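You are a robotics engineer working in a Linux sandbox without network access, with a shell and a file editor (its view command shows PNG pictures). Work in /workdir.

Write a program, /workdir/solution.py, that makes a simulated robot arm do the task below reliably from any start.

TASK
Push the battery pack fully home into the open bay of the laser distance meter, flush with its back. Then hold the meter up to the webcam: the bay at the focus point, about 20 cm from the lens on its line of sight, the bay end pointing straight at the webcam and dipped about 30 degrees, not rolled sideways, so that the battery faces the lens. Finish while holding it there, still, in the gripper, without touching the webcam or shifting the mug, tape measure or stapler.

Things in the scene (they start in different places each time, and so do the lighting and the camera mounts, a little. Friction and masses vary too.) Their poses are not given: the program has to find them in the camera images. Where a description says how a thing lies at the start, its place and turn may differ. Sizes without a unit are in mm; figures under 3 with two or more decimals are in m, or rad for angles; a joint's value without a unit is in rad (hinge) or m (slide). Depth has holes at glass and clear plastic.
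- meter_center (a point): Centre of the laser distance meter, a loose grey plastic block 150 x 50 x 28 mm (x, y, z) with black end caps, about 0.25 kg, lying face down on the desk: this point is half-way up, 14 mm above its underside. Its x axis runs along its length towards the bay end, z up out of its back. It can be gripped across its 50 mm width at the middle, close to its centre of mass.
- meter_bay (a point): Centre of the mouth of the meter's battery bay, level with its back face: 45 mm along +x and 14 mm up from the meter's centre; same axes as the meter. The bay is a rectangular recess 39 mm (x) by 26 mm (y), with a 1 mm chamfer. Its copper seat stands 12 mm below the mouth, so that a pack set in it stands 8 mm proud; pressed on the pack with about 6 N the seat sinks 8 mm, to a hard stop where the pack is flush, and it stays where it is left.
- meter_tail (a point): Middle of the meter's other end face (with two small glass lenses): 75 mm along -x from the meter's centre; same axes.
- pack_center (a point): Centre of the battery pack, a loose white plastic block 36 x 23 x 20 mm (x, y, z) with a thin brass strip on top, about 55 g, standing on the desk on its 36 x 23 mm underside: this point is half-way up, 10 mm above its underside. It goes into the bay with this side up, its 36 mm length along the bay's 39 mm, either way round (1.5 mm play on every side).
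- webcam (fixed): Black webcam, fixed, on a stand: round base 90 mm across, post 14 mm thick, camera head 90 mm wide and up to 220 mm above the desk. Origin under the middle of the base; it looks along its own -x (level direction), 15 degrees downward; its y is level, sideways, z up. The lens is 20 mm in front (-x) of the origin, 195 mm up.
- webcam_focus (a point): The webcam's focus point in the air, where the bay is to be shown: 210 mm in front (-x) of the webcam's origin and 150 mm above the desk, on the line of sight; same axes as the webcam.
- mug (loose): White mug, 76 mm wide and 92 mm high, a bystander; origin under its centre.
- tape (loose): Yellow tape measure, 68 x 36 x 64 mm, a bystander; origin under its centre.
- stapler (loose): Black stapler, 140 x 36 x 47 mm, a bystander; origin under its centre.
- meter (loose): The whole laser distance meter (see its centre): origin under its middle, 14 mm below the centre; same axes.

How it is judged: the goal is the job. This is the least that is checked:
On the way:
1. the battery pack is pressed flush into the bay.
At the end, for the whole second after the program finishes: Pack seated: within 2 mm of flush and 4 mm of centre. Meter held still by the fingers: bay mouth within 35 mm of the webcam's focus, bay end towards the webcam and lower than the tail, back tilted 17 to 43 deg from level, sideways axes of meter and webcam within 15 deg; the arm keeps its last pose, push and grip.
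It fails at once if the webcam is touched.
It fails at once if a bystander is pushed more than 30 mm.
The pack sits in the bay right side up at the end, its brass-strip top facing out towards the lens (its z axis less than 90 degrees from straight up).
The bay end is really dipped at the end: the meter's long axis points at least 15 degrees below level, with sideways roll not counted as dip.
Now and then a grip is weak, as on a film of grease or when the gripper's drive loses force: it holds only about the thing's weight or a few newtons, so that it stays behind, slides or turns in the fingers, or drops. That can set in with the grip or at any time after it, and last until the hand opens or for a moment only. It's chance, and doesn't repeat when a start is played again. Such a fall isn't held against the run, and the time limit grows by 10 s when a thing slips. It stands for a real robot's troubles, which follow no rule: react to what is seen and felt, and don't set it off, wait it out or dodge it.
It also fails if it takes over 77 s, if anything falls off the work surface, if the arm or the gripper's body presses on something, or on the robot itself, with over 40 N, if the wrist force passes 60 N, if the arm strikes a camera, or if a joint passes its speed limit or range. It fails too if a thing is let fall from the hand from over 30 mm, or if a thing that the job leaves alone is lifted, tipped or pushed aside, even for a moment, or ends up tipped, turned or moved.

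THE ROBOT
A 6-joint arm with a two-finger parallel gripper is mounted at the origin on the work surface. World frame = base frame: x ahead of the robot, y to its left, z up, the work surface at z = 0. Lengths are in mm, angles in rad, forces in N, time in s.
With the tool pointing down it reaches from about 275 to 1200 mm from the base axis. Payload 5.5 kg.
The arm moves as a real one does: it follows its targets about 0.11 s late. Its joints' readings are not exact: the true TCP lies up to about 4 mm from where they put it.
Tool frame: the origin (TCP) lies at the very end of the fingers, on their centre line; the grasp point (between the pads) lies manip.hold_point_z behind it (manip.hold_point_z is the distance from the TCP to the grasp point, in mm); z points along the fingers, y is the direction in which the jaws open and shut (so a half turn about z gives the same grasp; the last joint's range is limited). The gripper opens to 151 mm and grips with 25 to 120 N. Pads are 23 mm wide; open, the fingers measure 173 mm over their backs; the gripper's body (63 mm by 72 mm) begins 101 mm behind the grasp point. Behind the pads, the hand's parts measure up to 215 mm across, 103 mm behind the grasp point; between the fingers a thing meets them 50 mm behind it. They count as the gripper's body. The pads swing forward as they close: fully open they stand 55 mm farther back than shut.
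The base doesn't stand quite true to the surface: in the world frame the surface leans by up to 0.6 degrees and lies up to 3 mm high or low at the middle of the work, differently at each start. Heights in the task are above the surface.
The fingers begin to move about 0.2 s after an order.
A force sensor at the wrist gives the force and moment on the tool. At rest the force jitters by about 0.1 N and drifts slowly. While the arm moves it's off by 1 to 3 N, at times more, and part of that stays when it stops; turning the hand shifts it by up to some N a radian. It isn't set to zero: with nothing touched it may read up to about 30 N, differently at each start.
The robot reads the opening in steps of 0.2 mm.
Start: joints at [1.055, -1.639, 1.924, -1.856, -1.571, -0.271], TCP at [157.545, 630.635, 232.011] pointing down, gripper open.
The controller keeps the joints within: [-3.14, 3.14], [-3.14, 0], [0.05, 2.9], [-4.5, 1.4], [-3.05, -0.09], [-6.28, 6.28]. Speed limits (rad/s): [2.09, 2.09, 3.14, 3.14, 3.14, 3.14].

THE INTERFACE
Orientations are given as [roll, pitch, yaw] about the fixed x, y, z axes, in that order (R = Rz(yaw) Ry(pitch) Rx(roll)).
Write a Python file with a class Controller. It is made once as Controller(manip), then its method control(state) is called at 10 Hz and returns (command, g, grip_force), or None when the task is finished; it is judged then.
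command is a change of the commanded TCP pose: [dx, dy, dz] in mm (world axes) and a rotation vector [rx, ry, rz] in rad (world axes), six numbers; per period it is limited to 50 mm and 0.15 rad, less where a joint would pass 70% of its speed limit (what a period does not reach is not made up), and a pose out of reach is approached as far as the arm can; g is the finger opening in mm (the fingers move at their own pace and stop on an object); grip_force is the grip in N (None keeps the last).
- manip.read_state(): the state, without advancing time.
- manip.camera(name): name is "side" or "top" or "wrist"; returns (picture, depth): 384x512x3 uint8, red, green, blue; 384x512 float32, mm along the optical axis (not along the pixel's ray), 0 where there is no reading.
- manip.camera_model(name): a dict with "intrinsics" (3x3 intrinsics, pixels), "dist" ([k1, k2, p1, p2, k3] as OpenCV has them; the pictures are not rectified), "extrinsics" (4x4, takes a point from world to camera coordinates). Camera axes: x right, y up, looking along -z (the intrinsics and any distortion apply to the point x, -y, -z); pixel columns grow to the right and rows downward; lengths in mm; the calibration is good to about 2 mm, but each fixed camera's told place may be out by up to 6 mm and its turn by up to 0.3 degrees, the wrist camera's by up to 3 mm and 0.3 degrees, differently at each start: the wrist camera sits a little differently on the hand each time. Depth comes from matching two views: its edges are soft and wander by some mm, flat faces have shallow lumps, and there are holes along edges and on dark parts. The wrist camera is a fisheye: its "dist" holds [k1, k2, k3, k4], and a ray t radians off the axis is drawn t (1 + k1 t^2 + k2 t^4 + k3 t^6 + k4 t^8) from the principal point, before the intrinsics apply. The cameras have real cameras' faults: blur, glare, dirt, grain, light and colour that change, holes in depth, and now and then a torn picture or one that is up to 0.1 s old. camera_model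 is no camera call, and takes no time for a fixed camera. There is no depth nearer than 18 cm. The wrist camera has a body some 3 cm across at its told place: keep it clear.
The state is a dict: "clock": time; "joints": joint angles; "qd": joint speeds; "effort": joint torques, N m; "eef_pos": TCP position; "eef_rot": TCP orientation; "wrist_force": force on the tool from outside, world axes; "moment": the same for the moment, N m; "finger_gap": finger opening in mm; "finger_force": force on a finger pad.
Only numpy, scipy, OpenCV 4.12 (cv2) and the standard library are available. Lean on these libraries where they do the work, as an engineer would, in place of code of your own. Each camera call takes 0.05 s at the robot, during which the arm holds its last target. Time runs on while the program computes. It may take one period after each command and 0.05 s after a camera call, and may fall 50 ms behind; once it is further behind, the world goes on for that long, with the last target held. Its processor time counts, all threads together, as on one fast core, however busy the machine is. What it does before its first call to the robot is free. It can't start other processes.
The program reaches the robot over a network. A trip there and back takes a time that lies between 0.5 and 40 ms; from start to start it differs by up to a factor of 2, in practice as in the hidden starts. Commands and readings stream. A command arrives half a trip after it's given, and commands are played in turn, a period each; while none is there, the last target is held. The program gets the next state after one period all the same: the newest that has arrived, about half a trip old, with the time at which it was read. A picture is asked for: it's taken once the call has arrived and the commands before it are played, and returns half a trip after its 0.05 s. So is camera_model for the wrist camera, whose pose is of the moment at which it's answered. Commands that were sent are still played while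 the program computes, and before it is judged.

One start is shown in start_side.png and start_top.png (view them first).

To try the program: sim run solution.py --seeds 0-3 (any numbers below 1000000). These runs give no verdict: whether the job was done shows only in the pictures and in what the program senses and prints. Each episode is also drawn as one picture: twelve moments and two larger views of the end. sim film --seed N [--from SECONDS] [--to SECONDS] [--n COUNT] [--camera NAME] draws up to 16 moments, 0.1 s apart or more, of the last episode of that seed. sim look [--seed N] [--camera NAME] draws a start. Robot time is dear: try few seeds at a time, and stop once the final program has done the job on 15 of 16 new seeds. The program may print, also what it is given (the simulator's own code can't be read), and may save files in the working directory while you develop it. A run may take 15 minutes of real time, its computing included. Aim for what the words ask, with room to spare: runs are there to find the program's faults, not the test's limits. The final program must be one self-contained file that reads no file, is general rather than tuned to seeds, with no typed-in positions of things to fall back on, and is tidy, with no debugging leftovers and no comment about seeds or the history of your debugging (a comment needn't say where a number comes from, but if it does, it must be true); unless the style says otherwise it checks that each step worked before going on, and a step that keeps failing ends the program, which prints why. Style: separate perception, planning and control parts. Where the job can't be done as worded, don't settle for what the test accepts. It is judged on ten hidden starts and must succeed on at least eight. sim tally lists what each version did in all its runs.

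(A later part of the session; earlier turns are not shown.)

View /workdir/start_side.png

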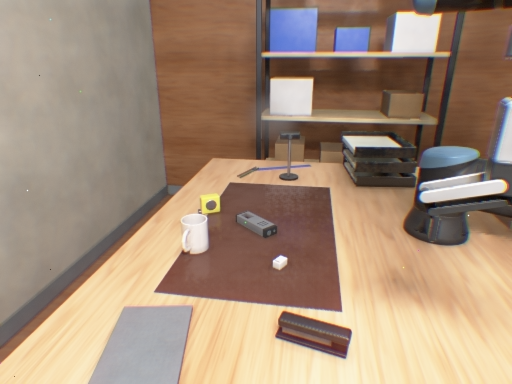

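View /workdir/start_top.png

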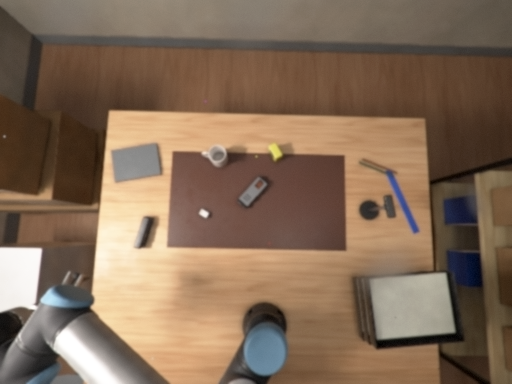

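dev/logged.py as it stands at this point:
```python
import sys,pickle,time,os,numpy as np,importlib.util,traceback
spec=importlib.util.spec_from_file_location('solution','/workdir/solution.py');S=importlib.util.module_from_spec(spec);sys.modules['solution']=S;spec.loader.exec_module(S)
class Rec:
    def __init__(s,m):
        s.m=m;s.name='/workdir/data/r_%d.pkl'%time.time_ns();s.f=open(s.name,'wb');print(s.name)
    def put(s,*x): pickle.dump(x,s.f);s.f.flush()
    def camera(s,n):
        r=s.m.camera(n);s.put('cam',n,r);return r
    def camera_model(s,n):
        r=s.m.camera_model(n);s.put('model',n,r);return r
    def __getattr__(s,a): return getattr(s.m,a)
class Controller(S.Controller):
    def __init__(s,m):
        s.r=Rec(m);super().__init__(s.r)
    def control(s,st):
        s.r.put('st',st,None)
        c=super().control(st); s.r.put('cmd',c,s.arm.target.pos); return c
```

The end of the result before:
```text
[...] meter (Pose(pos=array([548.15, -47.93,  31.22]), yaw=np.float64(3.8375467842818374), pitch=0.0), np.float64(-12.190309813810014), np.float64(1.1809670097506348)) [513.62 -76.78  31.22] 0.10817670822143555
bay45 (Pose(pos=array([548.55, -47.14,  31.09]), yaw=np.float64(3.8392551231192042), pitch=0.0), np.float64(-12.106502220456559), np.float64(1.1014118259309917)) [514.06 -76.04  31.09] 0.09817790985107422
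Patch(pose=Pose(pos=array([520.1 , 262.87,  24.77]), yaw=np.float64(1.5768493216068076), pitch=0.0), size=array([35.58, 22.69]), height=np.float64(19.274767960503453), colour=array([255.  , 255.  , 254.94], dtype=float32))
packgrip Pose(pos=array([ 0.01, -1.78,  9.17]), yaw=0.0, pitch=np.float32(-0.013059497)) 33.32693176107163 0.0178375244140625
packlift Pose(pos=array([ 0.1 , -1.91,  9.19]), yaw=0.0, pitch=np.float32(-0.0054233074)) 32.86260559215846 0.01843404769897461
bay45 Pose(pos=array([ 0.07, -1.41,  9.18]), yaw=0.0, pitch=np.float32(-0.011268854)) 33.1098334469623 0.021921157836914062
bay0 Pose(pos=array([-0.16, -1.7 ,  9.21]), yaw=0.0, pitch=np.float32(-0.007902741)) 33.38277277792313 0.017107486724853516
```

```bash
cd /workdir; sim run dev/logged.py --seeds 0-3
```

```text
seed 0: ran (39.89 s, 0.45 s of it while the program computed)
  peaks (forces smoothed over 0.04 s; joint_speed as a share of its limit): {'wrist_N': 19.86, 'joint_speed': 0.54}
  printed:
    /workdir/data/r_1799217507167941104.pkl
      3.7 s  webcam at [ 645. -259.], -104 deg; meter at [547. -50.], -140 deg; pack at [521. 267.]
     10.1 s  pack gripped, gap 21.0 mm; seen [36.4 22.7] 19.4
     13.6 s  held [ 2.01 -1.62  9.29] -0.7 34.0
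     18.6 s  pack set in the bay
     19.9 s  pack stands 7.6 mm proud, uneven 1.1
     27.3 s  pack pressed 7.7 mm to a hard stop; tip error -1.5
     28.6 s  pack stands -0.1 mm proud, uneven 1.1
     32.0 s  meter gripped, gap 47.6 mm
     32.1 s  held [-2.04 -1.82 24.21] -0.0 136.8 72
     33.4 s  held [-1.98 -1.78 24.18] -0.1 136.6 73
     37.8 s  held [-0.04 -1.84 24.22] 5.5 131.1 74
     38.3 s  held [-0.14 -1.74 24.28] 5.6 131.4 74
seed 1: ran (40.93 s, 0.35 s of it while the program computed)
  peaks (forces smoothed over 0.04 s; joint_speed as a share of its limit): {'wrist_N': 18.07, 'joint_speed': 0.58}
  printed:
    /workdir/data/r_1799217507197558888.pkl
      4.1 s  webcam at [ 443. -428.], -88 deg; meter at [595.  99.], 99 deg; pack at [483. 233.]
     10.9 s  pack gripped, gap 21.3 mm; seen [36.4 23. ] 19.4
     14.1 s  held [0.28 0.64 9.33] -0.6 34.5
     19.0 s  pack set in the bay
     20.3 s  pack stands 7.7 mm proud, uneven 1.1
     27.4 s  pack pressed 7.8 mm to a hard stop; tip error 0.1
     28.7 s  pack stands 0.1 mm proud, uneven 1.1
     32.0 s  meter gripped, gap 47.6 mm
     32.1 s  held [-1.68  1.32 24.56] 0.2 135.5 73
     33.4 s  held [-1.63  0.99 24.59] 0.1 135.8 73
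     38.9 s  held [-1.8   1.12 24.56] 0.2 136.2 73
     39.3 s  held [-1.58  1.2  24.62] 0.1 135.9 73
seed 2: ran (39.38 s, 0.22 s of it while the program computed)
  peaks (forces smoothed over 0.04 s; joint_speed as a share of its limit): {'wrist_N': 18.4, 'joint_speed': 0.57}
  printed:
    /workdir/data/r_1799217507579091045.pkl
      3.9 s  webcam at [ 608. -351.], -101 deg; meter at [508.  19.], 9 deg; pack at [456. 430.]
     10.8 s  pack gripped, gap 21.0 mm; seen [36.7 22.9] 19.2
     13.9 s  held [ 0.1  -1.32  9.17] -0.7 35.4
     18.9 s  pack set in the bay
     20.2 s  pack stands 7.5 mm proud, uneven 1.1
     27.5 s  pack pressed 7.6 mm to a hard stop; tip error -1.2
     28.8 s  pack stands 0.0 mm proud, uneven 1.0
     31.9 s  meter gripped, gap 47.6 mm
     32.0 s  held [-2.28 -1.72 24.16] 0.3 137.7 72
     33.3 s  held [-2.33 -1.73 24.14] 0.2 137.2 73
     37.4 s  held [-2.14 -1.59 24.07] 0.2 137.5 73
     37.8 s  held [-2.23 -1.7  24.05] 0.3 137.8 73
seed 3: ran (38.3 s, 0.58 s of it while the program computed)
  peaks (forces smoothed over 0.04 s; joint_speed as a share of its limit): {'wrist_N': 19.65, 'joint_speed': 0.64}
  printed:
    /workdir/data/r_1799217507497857614.pkl
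      3.9 s  webcam at [ 524. -370.], -89 deg; meter at [530.  71.], -101 deg; pack at [430. 212.]
     10.3 s  pack gripped, gap 21.3 mm; seen [35.8 22.6] 19.3
     13.8 s  held [-0.05 -1.24  9.64] -0.8 35.8
     18.8 s  pack set in the bay
     20.1 s  pack stands 7.8 mm proud, uneven 1.1
     27.3 s  pack pressed 7.8 mm to a hard stop; tip error -0.9
     28.6 s  pack stands 0.2 mm proud, uneven 1.0
     31.9 s  meter gripped, gap 47.6 mm
     32.0 s  held [-0.26 -1.33 24.68] 0.4 133.9 72
     33.2 s  held [-0.23 -1.09 24.58] 0.3 133.8 73
     36.3 s  held [-0.39 -1.17 24.59] 0.4 134.0 73
     36.7 s  held [-0.47 -1.39 24.63] 0.3 133.7 73
seed 0 drawn, picture: /workdir/pics/film_14_0.png
seed 1 drawn, picture: /workdir/pics/film_14_1.png
seed 2 drawn, picture: /workdir/pics/film_14_2.png
seed 3 drawn, picture: /workdir/pics/film_14_3.png
4 run
```

View /workdir/pics/film_14_0.png

```bash
cd /workdir; cat > dev/rd.py <<'E'
import sys,pickle,numpy as np
np.set_printoptions(precision=2,suppress=True,linewidth=200)
def load(f):
    out=[];h=open(f,'rb')
    while True:
        try: out.append(pickle.load(h))
        except Exception: return out
def views(L):
    """(name, frames, model, last state)"""
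    fr=[];st=None;o=[]
    for k,a,b in L:
        if k=='st': st=a
        if k=='cam': fr.append(b)
        if k=='model' and fr: o.append((a,fr,b,st));fr=[]
    return o
if __name__=='__main__':
    t0,t1=map(float,sys.argv[2:4]);c=None
    for k,a,b in load(sys.argv[1]):
        if k=='cmd': c=b
        if k=='st' and t0<=a['clock']<=t1: print('%.2f'%a['clock'],a['eef_pos'],c[2].round(2),a['wrist_force'],a['moment'],round(a['finger_gap'],1),round(a['finger_force'],1),abs(a['qd']).max().round(3))
E
python3 dev/rd.py data/r_1799217507167941104.pkl 14 38.5
```

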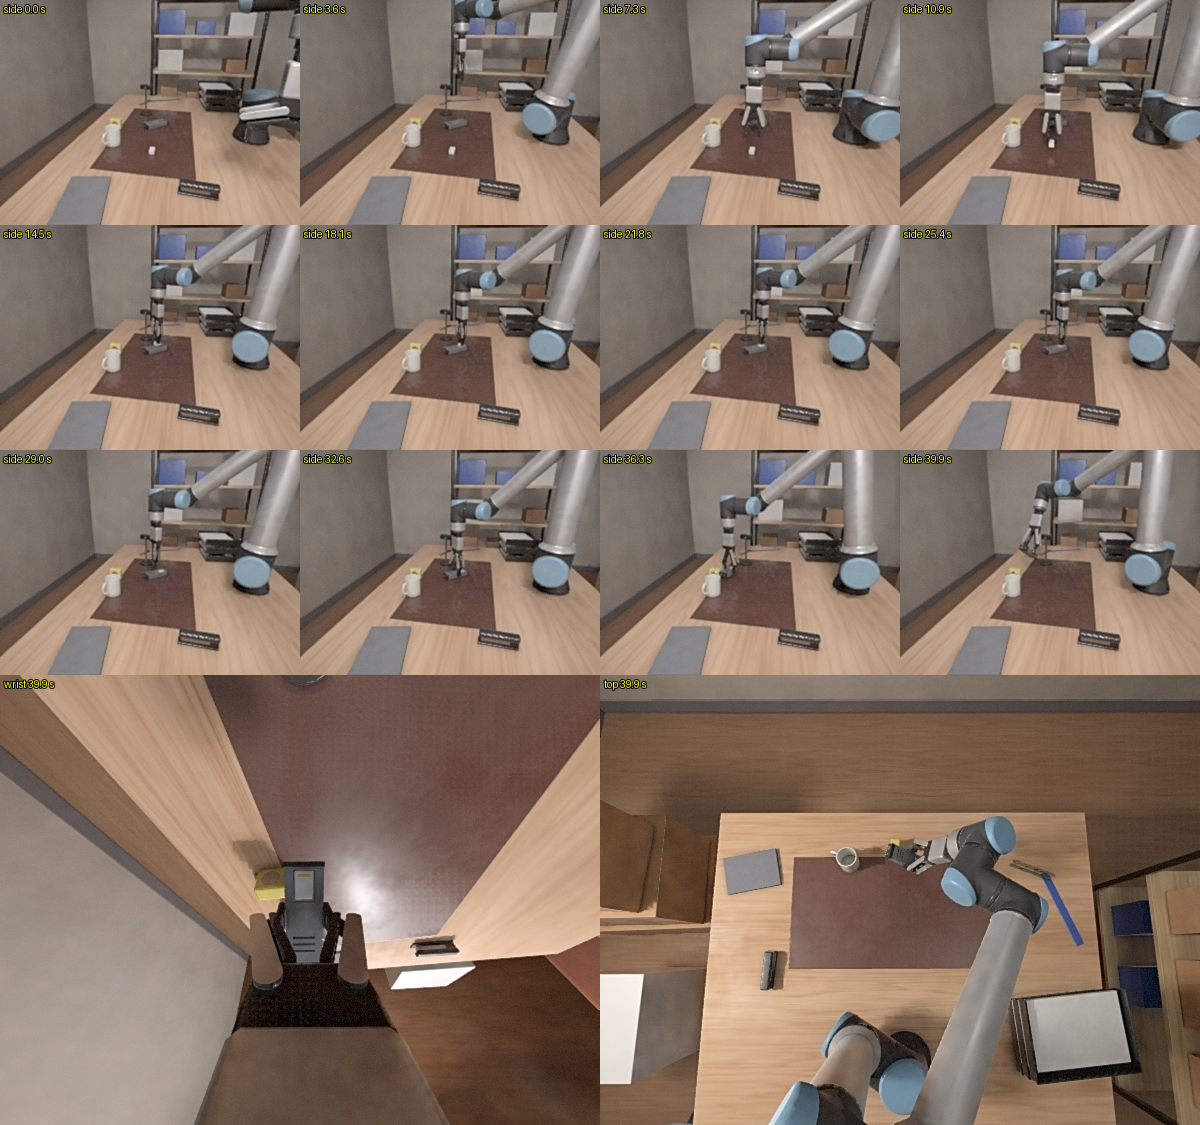

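```text
14.13 [550.72 -47.02  55.35] 55.19 [-0.69 -0.52 -7.86] [ 0.08  0.05 -0.01] 21.0 25.4 0.005
14.23 [550.   -47.58  55.21] 54.68 [-0.64 -0.51 -7.65] [ 0.11  0.01 -0.01] 21.0 25.4 0.031
14.33 [547.79 -49.5   54.85] 53.93 [-0.27 -0.54 -7.56] [ 0.1   0.   -0.01] 21.0 25.4 0.07
14.43 [544.04 -52.74  54.23] 53.04 [-0.39 -0.78 -8.52] [ 0.07  0.01 -0.01] 21.0 25.4 0.102
14.53 [539.16 -56.89  53.43] 52.11 [-0.18 -0.57 -7.47] [ 0.05  0.04 -0.01] 21.0 25.4 0.123
14.63 [533.71 -61.53  52.54] 51.23 [-0.59 -1.28 -8.12] [ 0.04  0.06 -0.01] 21.0 25.4 0.13
14.73 [528.27 -66.19  51.64] 50.48 [-0.84 -1.26 -7.65] [ 0.01  0.09 -0.01] 21.0 25.4 0.126
14.83 [523.42 -70.32  50.84] 49.96 [-1.45 -1.15 -8.14] [-0.01  0.11 -0.01] 21.0 25.4 0.107
14.93 [519.62 -73.5   50.18] 49.77 [-1.   -1.36 -8.05] [-0.02  0.14 -0.01] 21.0 25.4 0.074
15.03 [517.52 -75.31  49.82] 49.15 [-0.98 -1.37 -7.67] [-0.01  0.12 -0.01] 21.0 25.4 0.032
15.13 [516.85 -75.9   49.34] 47.66 [-1.06 -0.88 -7.47] [ 0.03  0.08 -0.  ] 21.0 25.4 0.016
15.23 [516.83 -76.    48.32] 45.88 [-0.5  -1.23 -7.72] [ 0.04  0.07 -0.01] 21.0 25.4 0.033
15.33 [516.78 -75.99  46.71] 44.4 [-0.77 -0.83 -8.02] [ 0.03  0.07 -0.01] 21.0 25.4 0.038
15.43 [516.71 -75.96  45.09] 43.77 [-0.65 -1.02 -8.02] [ 0.03  0.07 -0.01] 21.0 25.4 0.031
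15.53 [516.73 -75.96  44.1 ] 43.77 [-0.87 -1.16 -8.02] [ 0.03  0.07 -0.01] 21.0 25.4 0.017
15.63 [516.75 -75.97  43.78] 43.77 [-0.48 -1.05 -7.93] [ 0.02  0.06 -0.01] 21.0 25.4 0.004
15.73 [516.77 -75.98  43.74] 43.77 [-0.61 -0.96 -7.76] [ 0.03  0.06 -0.01] 21.0 25.4 0.001
15.83 [516.77 -75.97  43.73] 43.77 [-0.57 -0.87 -7.68] [ 0.04  0.06 -0.01] 21.0 25.4 0.002
15.93 [516.73 -75.99  43.69] 43.77 [-0.37 -0.94 -7.62] [ 0.04  0.07 -0.01] 21.0 25.4 0.001
16.03 [516.76 -76.    43.71] 43.47 [-0.51 -1.12 -7.71] [ 0.04  0.07 -0.01] 21.0 25.4 0.002
16.13 [516.76 -75.97  43.54] 43.17 [-0.69 -1.04 -7.78] [ 0.03  0.06 -0.01] 21.0 25.4 0.007
16.23 [516.78 -76.02  43.3 ] 42.87 [-0.56 -0.9  -7.83] [ 0.04  0.06 -0.01] 21.0 25.4 0.008
16.33 [516.77 -76.    42.98] 42.57 [-0.77 -1.04 -7.6 ] [ 0.03  0.06 -0.01] 21.0 25.4 0.007
16.43 [516.75 -75.99  42.68] 42.27 [-0.95 -1.39 -7.6 ] [ 0.04  0.07 -0.01] 21.0 25.4 0.006
16.53 [516.76 -75.96  42.37] 41.97 [-0.86 -0.94 -7.58] [ 0.04  0.06 -0.01] 21.0 25.4 0.008
16.63 [516.77 -75.97  42.07] 41.67 [-0.69 -1.02 -7.77] [ 0.04  0.06 -0.02] 21.0 25.4 0.005
16.73 [516.72 -75.95  41.74] 41.37 [-0.69 -0.66 -7.63] [ 0.04  0.06 -0.  ] 21.0 25.4 0.007
16.83 [516.75 -75.98  41.47] 41.07 [-0.73 -0.8  -7.93] [ 0.04  0.07 -0.01] 21.0 25.4 0.007
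16.93 [516.75 -75.98  41.16] 40.77 [-0.41 -1.11 -7.71] [ 0.04  0.06 -0.01] 21.0 25.4 0.007
17.03 [516.77 -75.98  40.87] 40.47 [-0.67 -1.09 -7.55] [ 0.03  0.07 -0.01] 21.0 25.4 0.008
17.13 [516.71 -75.97  40.56] 40.17 [-0.64 -0.95 -7.48] [ 0.03  0.06 -0.01] 21.0 25.4 0.006
17.23 [516.75 -75.96  40.28] 39.87 [-0.72 -1.27 -7.51] [ 0.04  0.06 -0.01] 21.0 25.4 0.007
17.33 [516.77 -75.98  39.96] 39.77 [-0.69 -1.03 -7.92] [ 0.03  0.06 -0.  ] 21.0 25.4 0.006
17.43 [516.79 -76.02  39.82] 39.17 [-0.67 -1.23 -7.88] [ 0.03  0.06 -0.02] 21.0 25.4 0.006
17.53 [516.77 -76.01  39.4 ] 38.57 [-0.65 -1.12 -8.27] [ 0.03  0.06 -0.01] 21.0 25.4 0.012
17.63 [516.75 -76.01  38.82] 37.97 [-0.76 -0.91 -8.28] [ 0.03  0.07 -0.01] 21.0 25.4 0.013
17.73 [516.77 -75.99  38.24] 37.37 [-0.95 -0.84 -8.09] [ 0.04  0.07 -0.  ] 21.0 25.4 0.016
17.83 [516.76 -75.95  37.59] 36.77 [-0.95 -0.72 -7.89] [ 0.04  0.07 -0.01] 21.0 25.4 0.015
17.93 [516.77 -75.98  37.01] 36.17 [-0.67 -0.75 -7.55] [ 0.04  0.06 -0.  ] 21.0 25.4 0.018
18.03 [516.76 -76.    36.44] 35.57 [-0.61 -0.99 -7.5 ] [ 0.04  0.06 -0.02] 21.0 25.4 0.017
18.13 [516.77 -75.99  35.83] 34.97 [-0.75 -0.86 -7.5 ] [ 0.05  0.06 -0.  ] 21.0 25.4 0.017
18.23 [516.75 -75.99  35.22] 34.77 [-0.82 -1.35 -7.81] [ 0.04  0.06 -0.01] 21.0 25.4 0.013
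18.33 [516.77 -75.98  34.87] 34.77 [-0.5  -1.3  -7.83] [ 0.03  0.06 -0.01] 21.0 25.4 0.003
18.43 [516.76 -76.01  34.75] 34.77 [-0.78 -1.16 -7.68] [ 0.03  0.06 -0.01] 21.0 25.4 0.001
18.53 [516.77 -76.    34.73] 34.77 [-0.64 -1.15 -6.98] [ 0.03  0.07 -0.  ] 28.7 0.0 0.002
18.63 [516.82 -76.02  34.79] 34.77 [-0.55 -1.28 -7.47] [ 0.04  0.06 -0.01] 33.0 0.0 0.002
18.73 [516.73 -75.97  34.83] 39.51 [-0.59 -0.9  -7.72] [ 0.03  0.06 -0.01] 33.0 0.0 0.023
18.83 [516.6  -75.96  37.51] 49.92 [-0.85 -0.26 -8.35] [0.03 0.05 0.  ] 33.0 0.0 0.125
18.93 [516.58 -75.91  45.03] 60.33 [-0.47 -0.52 -8.39] [ 0.03  0.07 -0.01] 33.0 0.0 0.223
19.03 [516.79 -76.01  55.01] 65.06 [-0.99 -0.89 -6.62] [ 0.04  0.06 -0.01] 33.0 0.0 0.218
19.13 [517.13 -75.94  62.27] 65.06 [-1.53 -1.75 -6.31] [-0.03  0.18 -0.01] 33.0 0.0 0.11
19.23 [519.3  -74.07  64.78] 65.06 [-2.33 -1.53 -6.64] [-0.12  0.25 -0.01] 33.0 0.0 0.104
19.33 [525.57 -68.39  65.09] 65.06 [-2.   -2.02 -8.21] [-0.05  0.18 -0.01] 33.0 0.0 0.203
19.43 [534.9  -60.11  65.11] 65.06 [-0.99 -0.62 -7.29] [ 0.05  0.04 -0.01] 33.0 0.0 0.237
19.53 [544.24 -51.82  65.14] 65.06 [-0.17 -0.41 -7.34] [ 0.18 -0.1  -0.01] 33.0 0.0 0.192
19.63 [550.2  -46.49  65.15] 65.06 [-0.07  0.36 -7.09] [ 0.18 -0.09 -0.01] 33.0 0.0 0.092
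19.73 [552.19 -44.61  65.07] 65.06 [-0.57 -0.82 -6.98] [ 0.07  0.02 -0.01] 33.0 0.0 0.019
19.83 [552.47 -44.33  65.02] 65.06 [-0.78 -0.98 -7.24] [ 0.04  0.06 -0.01] 33.0 0.0 0.003
19.93 [552.51 -44.27  65.03] 65.06 [-0.86 -0.86 -7.53] [ 0.02  0.08 -0.01] 33.0 0.0 0.002
20.42 [552.48 -44.41  65.03] 64.53 [-0.57 -0.87 -7.08] [ 0.06  0.02 -0.  ] 33.0 0.0 0.006
20.52 [551.54 -45.17  64.76] 63.14 [-0.43 -0.65 -7.03] [ 0.12 -0.03  0.  ] 33.0 0.0 0.041
20.62 [548.49 -47.73  63.8 ] 61.17 [ 0.24 -0.5  -7.51] [ 0.11 -0.02 -0.01] 25.3 0.0 0.093
20.72 [543.24 -52.02  62.1 ] 58.91 [-0.43 -0.89 -7.74] [ 0.09  0.   -0.01] 9.3 0.0 0.135
20.82 [536.71 -57.37  60.01] 56.65 [-0.87 -1.04 -7.47] [ 0.05  0.06 -0.01] 0.0 0.0 0.156
20.92 [529.68 -63.11  57.78] 54.68 [-1.28 -1.26 -8.04] [ 0.02  0.09 -0.  ] 0.0 0.0 0.161
21.02 [523.15 -68.41  55.69] 53.29 [-1.17 -0.99 -7.34] [-0.01  0.12 -0.01] 0.0 0.0 0.142
21.12 [518.   -72.65  54.03] 52.76 [-0.77 -1.02 -7.62] [-0.05  0.15 -0.01] 0.0 0.0 0.1
21.22 [515.03 -75.01  53.04] 52.05 [-0.43 -1.52 -6.87] [-0.03  0.14 -0.  ] 0.0 0.0 0.044
21.32 [514.13 -75.83  52.35] 50.29 [-0.96 -0.54 -7.48] [ 0.03  0.1  -0.  ] 0.0 0.0 0.022
21.42 [513.99 -75.98  51.07] 48.01 [-0.65 -0.51 -6.86] [ 0.04  0.07 -0.01] -0.0 0.0 0.041
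21.52 [513.98 -75.98  49.09] 45.72 [-0.85 -0.95 -7.15] [ 0.04  0.06 -0.  ] 0.0 0.0 0.053
21.62 [513.97 -75.98  46.87] 43.96 [-0.69 -0.76 -7.43] [ 0.04  0.07 -0.01] 0.0 0.0 0.05
21.72 [513.91 -75.97  44.85] 43.26 [-0.49 -0.93 -7.34] [ 0.03  0.07 -0.01] -0.0 0.0 0.042
21.82 [513.92 -75.95  43.67] 43.26 [-0.3  -0.69 -7.32] [ 0.04  0.06 -0.01] 0.0 0.0 0.019
21.92 [513.91 -75.97  43.29] 43.26 [-0.71 -0.86 -6.81] [ 0.05  0.07 -0.  ] 0.0 0.0 0.004
22.02 [513.94 -75.97  43.23] 43.26 [-0.56 -0.91 -7.07] [ 0.04  0.06 -0.  ] 0.0 0.0 0.001
22.12 [513.93 -75.95  43.23] 43.26 [-0.55 -0.98 -7.04] [ 0.03  0.07 -0.01] 0.0 0.0 0.002
22.22 [513.95 -75.96  43.26] 43.26 [-0.61 -0.93 -6.93] [ 0.04  0.07 -0.  ] 0.0 0.0 0.002
22.32 [513.96 -75.97  43.24] 42.91 [-0.71 -0.73 -6.87] [ 0.04  0.07 -0.01] 0.0 0.0 0.002
22.42 [513.99 -75.98  43.07] 42.56 [-0.7  -0.84 -6.99] [ 0.04  0.06 -0.01] 0.0 0.0 0.008
22.52 [513.94 -75.97  42.71] 42.21 [-0.72 -0.53 -6.97] [ 0.04  0.06 -0.01] 0.0 0.0 0.006
22.62 [513.98 -75.97  42.39] 41.86 [-0.77 -0.95 -7.03] [ 0.04  0.06 -0.01] -0.0 0.0 0.01
22.72 [513.92 -75.94  41.99] 41.51 [-0.64 -1.03 -7.05] [ 0.04  0.06 -0.  ] 0.0 0.0 0.009
22.82 [513.96 -75.97  41.68] 41.16 [-0.38 -0.53 -7.48] [ 0.05  0.07 -0.01] 0.0 0.0 0.009
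22.92 [513.96 -75.97  41.33] 40.81 [-0.63 -0.83 -7.06] [ 0.04  0.07 -0.02] 0.0 0.0 0.008
23.02 [513.95 -75.97  40.96] 40.46 [-0.75 -0.89 -6.84] [ 0.04  0.06 -0.01] 0.0 0.0 0.008
23.12 [513.95 -75.96  40.62] 40.11 [-0.6  -1.03 -7.14] [ 0.03  0.06 -0.02] 0.0 0.0 0.009
23.22 [513.94 -75.96  40.25] 39.76 [-0.81 -0.8  -7.21] [ 0.04  0.07 -0.01] 0.0 0.0 0.011
23.32 [513.98 -75.97  39.94] 39.41 [-0.7  -0.8  -7.08] [ 0.04  0.06 -0.01] -0.0 0.0 0.011
23.42 [513.94 -75.98  39.56] 39.06 [-0.83 -0.8  -7.14] [ 0.04  0.06 -0.01] 0.0 0.0 0.008
23.52 [513.95 -75.96  39.22] 38.71 [-0.88 -0.56 -7.15] [ 0.04  0.06 -0.01] -0.0 0.0 0.008
23.62 [513.94 -75.94  38.86] 38.36 [-0.79 -1.02 -7.29] [ 0.03  0.06 -0.01] 0.0 0.0 0.009
23.72 [513.96 -75.95  38.51] 38.01 [-0.93 -0.91 -7.01] [ 0.03  0.07 -0.02] 0.0 0.0 0.007
23.82 [513.98 -75.98  38.18] 37.66 [-0.69 -1.11 -7.28] [ 0.03  0.06 -0.01] -0.0 0.0 0.01
23.92 [513.96 -76.    37.84] 37.31 [-0.7  -1.18 -7.32] [ 0.03  0.06 -0.02] 0.0 0.0 0.007
24.02 [513.99 -75.94  37.48] 36.96 [-0.91 -0.79 -7.53] [ 0.04  0.07 -0.01] 0.0 0.0 0.007
24.12 [514.05 -76.04  37.23] 36.61 [-1.86 -0.16 -2.73] [ 0.3   0.58 -0.01] 0.0 2.2 0.009
24.22 [514.1  -76.04  37.  ] 37.73 [-1.8  -0.14 -2.76] [ 0.35  0.61 -0.01] 0.0 2.3 0.004
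24.32 [513.92 -75.98  37.25] 37.33 [-0.76 -1.   -7.15] [ 0.03  0.08 -0.01] 0.0 0.0 0.011
24.42 [514.   -76.    37.44] 36.93 [-0.59 -1.09 -7.  ] [ 0.03  0.05 -0.01] 0.0 0.0 0.003
24.52 [513.98 -76.    37.13] 36.53 [-0.83 -1.16 -7.02] [ 0.04  0.06 -0.01] 0.0 0.0 0.008
24.62 [514.06 -76.03  36.83] 36.13 [-2.22  0.14 -2.53] [ 0.38  0.72 -0.02] 0.0 2.3 0.008
24.72 [514.07 -76.03  36.49] 35.73 [-2.71 -0.15 -2.71] [ 0.39  0.75 -0.01] 0.0 2.3 0.01
24.82 [514.06 -76.04  36.08] 35.33 [-2.75 -0.02 -2.63] [ 0.4   0.75 -0.01] 0.0 2.3 0.008
24.92 [514.07 -76.01  35.67] 34.93 [-2.57 -0.02 -2.58] [ 0.4   0.75 -0.02] 0.0 2.3 0.01
25.02 [514.09 -76.02  35.3 ] 34.53 [-2.52  0.04 -2.47] [ 0.4   0.75 -0.01] 0.0 2.3 0.009
25.12 [514.1  -76.03  34.91] 34.13 [-2.53 -0.34 -2.65] [ 0.42  0.75 -0.02] 0.0 2.3 0.009
25.22 [514.09 -76.07  34.51] 33.73 [-2.33 -0.19 -2.46] [ 0.43  0.76 -0.01] 0.0 2.3 0.008
25.32 [514.11 -76.04  34.11] 33.33 [-2.45 -0.05 -2.61] [ 0.43  0.75 -0.01] 0.0 2.3 0.008
25.42 [514.03 -75.98  33.67] 32.93 [-2.25  0.13 -2.56] [ 0.43  0.74 -0.01] 0.0 2.3 0.011
25.52 [514.08 -76.03  33.31] 32.53 [-2.32  0.07 -2.69] [ 0.43  0.75 -0.02] 0.0 2.3 0.008
25.62 [514.09 -76.02  32.92] 32.13 [-2.19 -0.14 -2.63] [ 0.44  0.75 -0.02] 0.0 2.3 0.01
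25.72 [514.05 -76.02  32.48] 31.73 [-2.71  0.29 -2.48] [ 0.44  0.74 -0.01] 0.0 2.3 0.009
25.82 [514.08 -76.01  32.1 ] 31.33 [-2.66 -0.   -2.32] [ 0.45  0.74 -0.02] 0.0 2.3 0.009
25.92 [514.05 -75.99  31.66] 31.13 [-2.37  0.14 -2.56] [ 0.46  0.74 -0.02] 0.0 2.3 0.008
26.02 [514.04 -76.    31.38] 30.95 [-2.36  0.01 -2.29] [ 0.46  0.74 -0.01] 0.0 2.3 0.006
26.12 [514.07 -76.01  31.19] 30.77 [-2.39 -0.04 -2.18] [ 0.46  0.74 -0.01] 0.0 2.3 0.004
26.22 [514.08 -76.03  31.03] 30.59 [-2.56  0.06 -2.51] [ 0.46  0.74 -0.01] 0.0 2.3 0.003
26.32 [514.03 -75.99  30.81] 30.41 [-2.46 -0.12 -2.49] [ 0.48  0.74 -0.02] 0.0 2.3 0.006
26.42 [514.08 -75.99  30.65] 30.23 [-2.35 -0.14 -2.44] [ 0.47  0.75 -0.02] 0.0 2.3 0.006
26.52 [514.1  -76.01  30.49] 30.05 [-2.62  0.14 -2.44] [ 0.48  0.76 -0.02] 0.0 2.3 0.003
26.62 [514.06 -75.99  30.29] 29.87 [-2.54 -0.03 -2.57] [ 0.47  0.75 -0.01] 0.0 2.3 0.004
26.72 [514.07 -76.    30.11] 29.69 [-2.43 -0.05 -2.56] [ 0.48  0.75 -0.01] 0.0 2.3 0.004
26.82 [514.06 -75.97  29.92] 29.51 [-2.39 -0.15 -2.43] [ 0.47  0.75 -0.01] 0.0 2.3 0.004
26.92 [514.07 -75.99  29.76] 29.33 [-2.47 -0.08 -2.56] [ 0.48  0.75 -0.01] 0.0 2.3 0.005
27.02 [514.11 -76.04  29.62] 29.15 [-3.18  0.13  0.38] [ 0.65  1.11 -0.01] 0.0 3.7 0.003
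27.12 [514.2  -76.06  29.58] 28.97 [-5.07  1.29  4.12] [ 1.01  1.87 -0.01] 0.0 5.8 0.003
27.22 [514.26 -76.1   29.5 ] 28.79 [-6.45  1.71  7.68] [ 1.2   2.35 -0.02] 0.0 7.5 0.002
27.32 [514.35 -76.16  29.47] 30.0 [-6.68  1.98  8.92] [ 1.26  2.5  -0.03] 0.0 8.1 0.004
27.42 [514.08 -76.03  29.82] 35.5 [-0.72 -1.03 -7.86] [ 0.02  0.07 -0.01] 0.0 0.0 0.042
27.52 [513.81 -75.89  33.19] 47.58 [-0.26 -0.42 -8.23] [ 0.03  0.06 -0.01] 0.0 0.0 0.15
27.62 [513.72 -75.88  41.91] 59.67 [-0.66 -0.65 -7.5 ] [ 0.05  0.07 -0.01] 0.0 0.0 0.267
27.72 [513.97 -75.97  53.5 ] 65.16 [-0.86 -0.48 -6.78] [ 0.05  0.07 -0.01] 0.0 0.0 0.255
27.82 [514.33 -75.96  61.93] 65.16 [-1.14 -1.14 -6.01] [-0.03  0.18 -0.01] 0.0 0.0 0.13
27.92 [516.7  -74.02  64.83] 65.16 [-1.53 -2.41 -7.08] [-0.13  0.26 -0.01] 0.0 0.0 0.107
28.02 [523.39 -68.36  65.16] 65.16 [-0.91 -1.3  -7.16] [-0.05  0.18 -0.01] -0.0 0.0 0.21
28.12 [533.46 -60.01  65.24] 65.16 [-0.91 -0.75 -7.15] [ 0.06  0.06 -0.01] 0.0 0.0 0.244
28.22 [543.54 -51.69  65.27] 65.16 [-0.46  0.35 -7.33] [ 0.17 -0.09 -0.01] -0.0 0.0 0.197
28.32 [549.96 -46.27  65.27] 65.16 [-0.15  0.15 -7.2 ] [ 0.17 -0.1  -0.  ] 0.0 0.0 0.094
28.42 [552.1  -44.42  65.18] 65.16 [-0.85 -0.65 -6.87] [ 0.08  0.02 -0.01] 0.0 0.0 0.021
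28.52 [552.41 -44.13  65.14] 65.16 [-0.74 -1.23 -7.18] [ 0.04  0.06 -0.01] 0.0 0.0 0.002
28.62 [552.49 -44.09  65.15] 65.16 [-0.67 -0.97 -7.33] [ 0.03  0.06 -0.  ] 0.0 0.0 0.003
29.12 [552.42 -44.24  65.17] 65.16 [ 0.04 -0.75 -7.33] [ 0.07 -0.01 -0.01] 0.0 0.0 0.011
29.22 [550.88 -45.42  65.15] 65.16 [ 0.08 -0.96 -7.59] [ 0.12 -0.02 -0.01] -0.0 0.0 0.073
29.32 [547.22 -48.45  65.16] 65.16 [-1.09 -1.25 -6.66] [ 0.01  0.09 -0.01] 7.6 0.0 0.113
29.42 [543.83 -51.16  65.04] 61.49 [-1.12 -1.53 -6.17] [-0.03  0.16 -0.01] 23.7 0.0 0.068
29.52 [542.71 -52.3   63.05] 54.69 [-1.3  -0.24 -6.36] [ 0.02  0.11 -0.01] 39.7 0.0 0.086
29.62 [542.51 -52.5   57.98] 51.02 [-1.16 -0.26 -7.87] [ 0.03  0.06 -0.01] 55.7 0.0 0.13
29.72 [542.26 -52.43  53.11] 51.02 [-0.72 -0.93 -8.14] [ 0.03  0.06 -0.  ] 71.0 0.0 0.077
29.82 [542.15 -52.37  51.21] 50.26 [-0.88 -0.28 -7.2 ] [ 0.06  0.07 -0.01] 71.9 0.0 0.021
29.92 [542.28 -52.39  50.54] 48.15 [-0.74 -0.52 -6.99] [ 0.03  0.06 -0.01] 71.9 0.0 0.024
30.02 [542.4  -52.48  49.11] 44.94 [-0.67 -0.87 -7.13] [ 0.05  0.06 -0.01] 71.9 0.0 0.049
30.12 [542.4  -52.45  46.45] 40.86 [-0.78 -1.06 -6.54] [ 0.03  0.06 -0.02] 71.9 0.0 0.075
30.22 [542.38 -52.47  42.84] 36.17 [-0.75 -1.24 -6.88] [ 0.03  0.07 -0.01] 71.9 0.0 0.095
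30.32 [542.39 -52.5   38.47] 31.11 [-0.66 -1.01 -7.  ] [ 0.03  0.07 -0.01] 71.9 0.0 0.11
30.42 [542.37 -52.47  33.61] 25.93 [-0.29 -1.21 -7.1 ] [ 0.03  0.06 -0.01] 71.9 0.0 0.12
30.52 [542.32 -52.44  28.47] 20.87 [-0.67 -1.24 -6.92] [ 0.04  0.07 -0.01] 71.9 0.0 0.124
30.62 [542.3  -52.44  23.36] 16.18 [-1.01 -1.13 -7.17] [ 0.03  0.07 -0.01] 71.9 0.0 0.119
30.72 [542.33 -52.45  18.56] 12.1 [-1.38 -0.61 -7.45] [ 0.03  0.07 -0.02] 71.9 0.0 0.112
30.82 [542.28 -52.41  14.17] 8.89 [-0.69 -1.18 -7.09] [ 0.03  0.06 -0.02] 71.9 0.0 0.098
30.92 [542.27 -52.45  10.54] 6.78 [-0.69 -1.24 -7.42] [ 0.02  0.07 -0.01] 71.9 0.0 0.077
31.02 [542.24 -52.41   7.89] 6.02 [-0.69 -0.92 -7.46] [ 0.03  0.05 -0.01] 71.9 0.0 0.049
31.12 [542.25 -52.42   6.49] 6.02 [-0.67 -1.19 -7.6 ] [ 0.03  0.06 -0.  ] 71.9 0.0 0.021
31.22 [542.25 -52.42   6.06] 6.02 [-0.51 -0.99 -7.05] [ 0.04  0.06 -0.01] 71.9 0.0 0.003
31.32 [542.28 -52.42   6.  ] 6.02 [-0.53 -0.86 -7.03] [ 0.04  0.06 -0.01] 71.9 0.0 0.003
31.42 [542.3  -52.43   6.02] 6.02 [-0.34 -0.97 -7.1 ] [ 0.04  0.06 -0.01] 71.9 0.0 0.001
31.52 [542.32 -52.42   6.  ] 6.02 [-0.46 -1.07 -7.24] [ 0.03  0.06 -0.  ] 71.9 0.0 0.001
31.62 [542.31 -52.44   6.  ] 6.02 [-0.46 -1.15 -7.36] [ 0.03  0.06 -0.01] 64.3 0.0 0.001
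31.72 [542.52 -52.6    6.17] 6.02 [-15.94   3.3   44.26] [ 1.99  6.23 -0.08] 49.0 34.9 0.065
31.82 [543.01 -52.75   6.69] 6.02 [-3.57 -0.4   6.88] [0.47 1.4  0.04] 47.6 71.5 0.002
31.92 [543.01 -52.8    6.69] 6.02 [-3.71 -0.32  6.63] [0.45 1.37 0.03] 47.6 71.5 0.001
32.02 [543.02 -52.77   6.72] 6.02 [-3.65 -0.52  6.71] [0.46 1.37 0.03] 47.6 71.5 0.002
32.12 [543.01 -52.75   6.72] 6.02 [-3.75 -0.28  6.58] [0.46 1.37 0.04] 47.6 71.5 0.003
32.52 [543.01 -52.79   6.74] 7.13 [-2.16 -0.71  3.83] [0.3  0.86 0.03] 47.6 71.2 0.003
32.62 [542.55 -52.53   6.93] 9.99 [ -0.72  -1.14 -10.64] [ 0.04  0.07 -0.01] 47.3 73.0 0.038
32.73 [541.96 -52.3    8.49] 13.89 [ -0.42  -0.84 -10.23] [ 0.03  0.08 -0.01] 47.3 73.0 0.066
32.83 [541.98 -52.29  11.77] 18.15 [ -0.55  -1.24 -10.46] [ 0.03  0.09 -0.01] 47.3 73.0 0.091
32.92 [542.01 -52.31  15.8 ] 22.06 [ -0.91  -1.12 -10.49] [ 0.04  0.08 -0.  ] 47.3 73.0 0.1
33.02 [542.03 -52.31  19.81] 24.91 [ -0.64  -0.7  -10.53] [ 0.04  0.09 -0.  ] 47.3 73.0 0.091
33.12 [542.09 -52.31  23.14] 26.02 [ -0.67  -0.46 -10.29] [ 0.04  0.08 -0.01] 47.3 73.0 0.062
33.23 [542.14 -52.36  25.12] 26.02 [ -0.17  -0.84 -10.31] [ 0.04  0.08 -0.  ] 47.3 73.0 0.029
33.33 [542.15 -52.37  25.73] 26.02 [ -0.33  -0.94 -10.42] [ 0.02  0.06 -0.01] 47.3 73.0 0.008
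33.42 [542.03 -52.3   25.75] 26.02 [ -0.48  -0.84 -10.33] [ 0.03  0.07 -0.02] 47.3 73.0 0.003
33.84 [541.99 -52.3   25.83] 29.52 [ -0.21  -1.1  -11.21] [ 0.02  0.05 -0.01] 47.3 73.0 0.019
33.94 [541.85 -52.25  27.81] 38.54 [ -0.4   -1.08 -11.62] [ 0.02  0.06 -0.01] 47.3 73.0 0.097
34.04 [541.77 -52.23  34.14] 50.87 [ -0.1   -1.23 -10.78] [ 0.03  0.07 -0.01] 47.3 73.0 0.207
34.14 [541.89 -52.27  44.66] 64.31 [ -0.26  -1.48 -10.87] [ 0.04  0.07 -0.  ] 47.3 73.0 0.279
34.24 [542.02 -52.28  57.33] 76.64 [ -0.57  -1.18 -10.54] [ 0.04  0.07 -0.  ] 47.3 73.0 0.302
34.34 [542.17 -52.38  70.08] 85.66 [ -0.25  -0.78 -10.15] [ 0.04  0.07 -0.01] 47.3 73.0 0.272
34.44 [542.29 -52.41  80.62] 89.16 [-1.04 -1.07 -9.49] [ 0.04  0.09 -0.01] 47.3 73.0 0.194
34.54 [542.45 -52.32  86.82] 89.16 [-1.78 -0.27 -8.91] [ 0.03  0.22 -0.01] 47.3 73.0 0.084
34.64 [544.63 -51.79  88.71] 89.16 [-2.26 -1.25 -9.99] [-0.04  0.37 -0.01] 47.3 73.0 0.118
34.74 [551.81 -49.9   88.88] 89.16 [-2.02 -1.27 -9.48] [-0.05  0.38 -0.01] 47.3 73.0 0.272
34.84 [564.74 -46.81  88.97] 89.16 [ -2.04  -0.61 -10.37] [-0.03  0.3  -0.01] 47.3 73.1 0.411
34.94 [582.08 -42.58  89.05] 89.16 [ -1.44  -1.53 -10.88] [-0.01  0.21 -0.01] 47.3 73.1 0.523
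35.04 [602.38 -37.66  89.12] 89.16 [  0.01  -1.34 -11.16] [-0.01  0.12 -0.  ] 47.3 73.1 0.598
35.14 [624.17 -32.34  89.12] 89.16 [  1.39  -3.5  -10.12] [0.   0.05 0.  ] 47.3 73.1 0.637
35.24 [645.9  -26.97  89.07] 89.16 [ 0.71 -2.15 -9.42] [ 0.02 -0.03 -0.  ] 47.3 73.1 0.626
35.34 [666.2  -21.93  89.04] 89.16 [ 1.83 -1.54 -8.81] [ 0.03 -0.12 -0.01] 47.3 73.1 0.569
35.44 [683.52 -17.64  88.94] 89.16 [  1.22  -2.39 -10.56] [ 0.04 -0.2  -0.01] 47.3 73.1 0.462
35.54 [696.41 -14.42  88.89] 89.16 [  2.49  -2.   -10.05] [ 0.06 -0.28 -0.01] 47.3 73.1 0.314
35.64 [703.52 -12.64  88.81] 85.66 [  2.64  -1.6  -10.01] [ 0.05 -0.2  -0.01] 47.3 73.1 0.136
35.74 [705.77 -12.09  86.78] 76.64 [ 0.92 -1.86 -9.65] [-0.    0.   -0.01] 47.3 73.1 0.073
35.84 [706.21 -12.    80.46] 64.31 [ 1.08 -1.13 -9.59] [-0.03  0.05 -0.02] 47.3 73.1 0.165
35.94 [706.24 -11.99  69.97] 50.87 [-2.03 -2.11 -0.24] [0.44 0.75 0.11] 47.3 74.2 0.225
36.04 [707.   -12.16  58.28] 38.54 [ 0.36 -3.22 -9.4 ] [-0.81  0.45 -0.  ] 47.3 73.6 0.251
36.14 [706.04 -11.95  44.59] 29.52 [  0.2   -1.63 -11.2 ] [-0.03  0.05 -0.01] 47.3 74.1 0.225
36.24 [705.82 -11.91  33.95] 26.02 [  0.5   -2.29 -11.83] [-0.05  0.01 -0.01] 47.3 74.1 0.166
36.34 [705.66 -11.99  27.82] 28.43 [  1.07  -2.13 -11.7 ] [-0.04  0.01 -0.02] 47.3 74.1 0.064
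36.44 [705.59 -11.78  27.27] 35.11 [  0.94  -1.09 -11.69] [ 0.06  0.02 -0.01] 47.3 74.1 0.12
36.54 [705.6  -11.67  31.63] 45.19 [  1.85  -1.4  -11.4 ] [-0.05  0.02 -0.01] 47.3 74.1 0.277
36.64 [705.72 -11.68  39.96] 57.82 [  1.54  -1.74 -11.98] [-0.23  0.08 -0.01] 47.3 74.1 0.417
36.74 [705.75 -11.72  51.21] 72.16 [  0.96  -1.03 -11.38] [-0.48  0.14 -0.02] 47.3 74.1 0.523
36.84 [705.75 -11.72  64.55] 87.36 [  0.87  -2.34 -10.88] [-0.76  0.21 -0.02] 47.3 74.2 0.588
36.94 [705.76 -11.79  79.23] 102.55 [  1.61  -1.62 -11.03] [-1.04  0.3  -0.02] 47.3 74.2 0.615
37.04 [705.76 -11.86  94.32] 116.89 [  1.52  -3.24 -11.26] [-1.35  0.37 -0.02] 47.3 74.2 0.603
37.14 [705.81 -11.85 109.05] 129.52 [  0.53  -2.15 -11.04] [-1.63  0.44 -0.02] 47.3 74.2 0.559
37.24 [705.86 -11.95 122.46] 139.61 [  0.21  -2.39 -11.24] [-1.89  0.51 -0.03] 47.3 74.2 0.477
37.34 [705.95 -12.05 133.86] 146.28 [  1.44  -1.66 -10.59] [-2.09  0.55 -0.03] 47.3 74.2 0.369
37.44 [706.04 -12.17 142.22] 148.69 [  0.97  -2.5  -11.82] [-2.22  0.6  -0.02] 47.3 74.2 0.239
37.54 [706.08 -12.24 146.73] 148.69 [  1.2   -2.49 -11.94] [-2.29  0.61 -0.02] 47.3 74.2 0.104
37.64 [706.08 -12.19 148.14] 148.69 [  1.13  -1.72 -12.11] [-2.3   0.61 -0.03] 47.3 74.2 0.024
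37.74 [706.07 -12.05 148.38] 148.69 [  0.9   -1.55 -11.9 ] [-2.3   0.63 -0.03] 47.3 74.2 0.006
37.84 [706.01 -11.99 148.39] 148.69 [  1.25  -1.41 -11.87] [-2.3   0.62 -0.03] 47.3 74.2 0.001
38.26 [705.99 -11.95 148.38] 148.69 [  1.11  -1.21 -12.12] [-2.3   0.62 -0.03] 47.3 74.2 0.002
```

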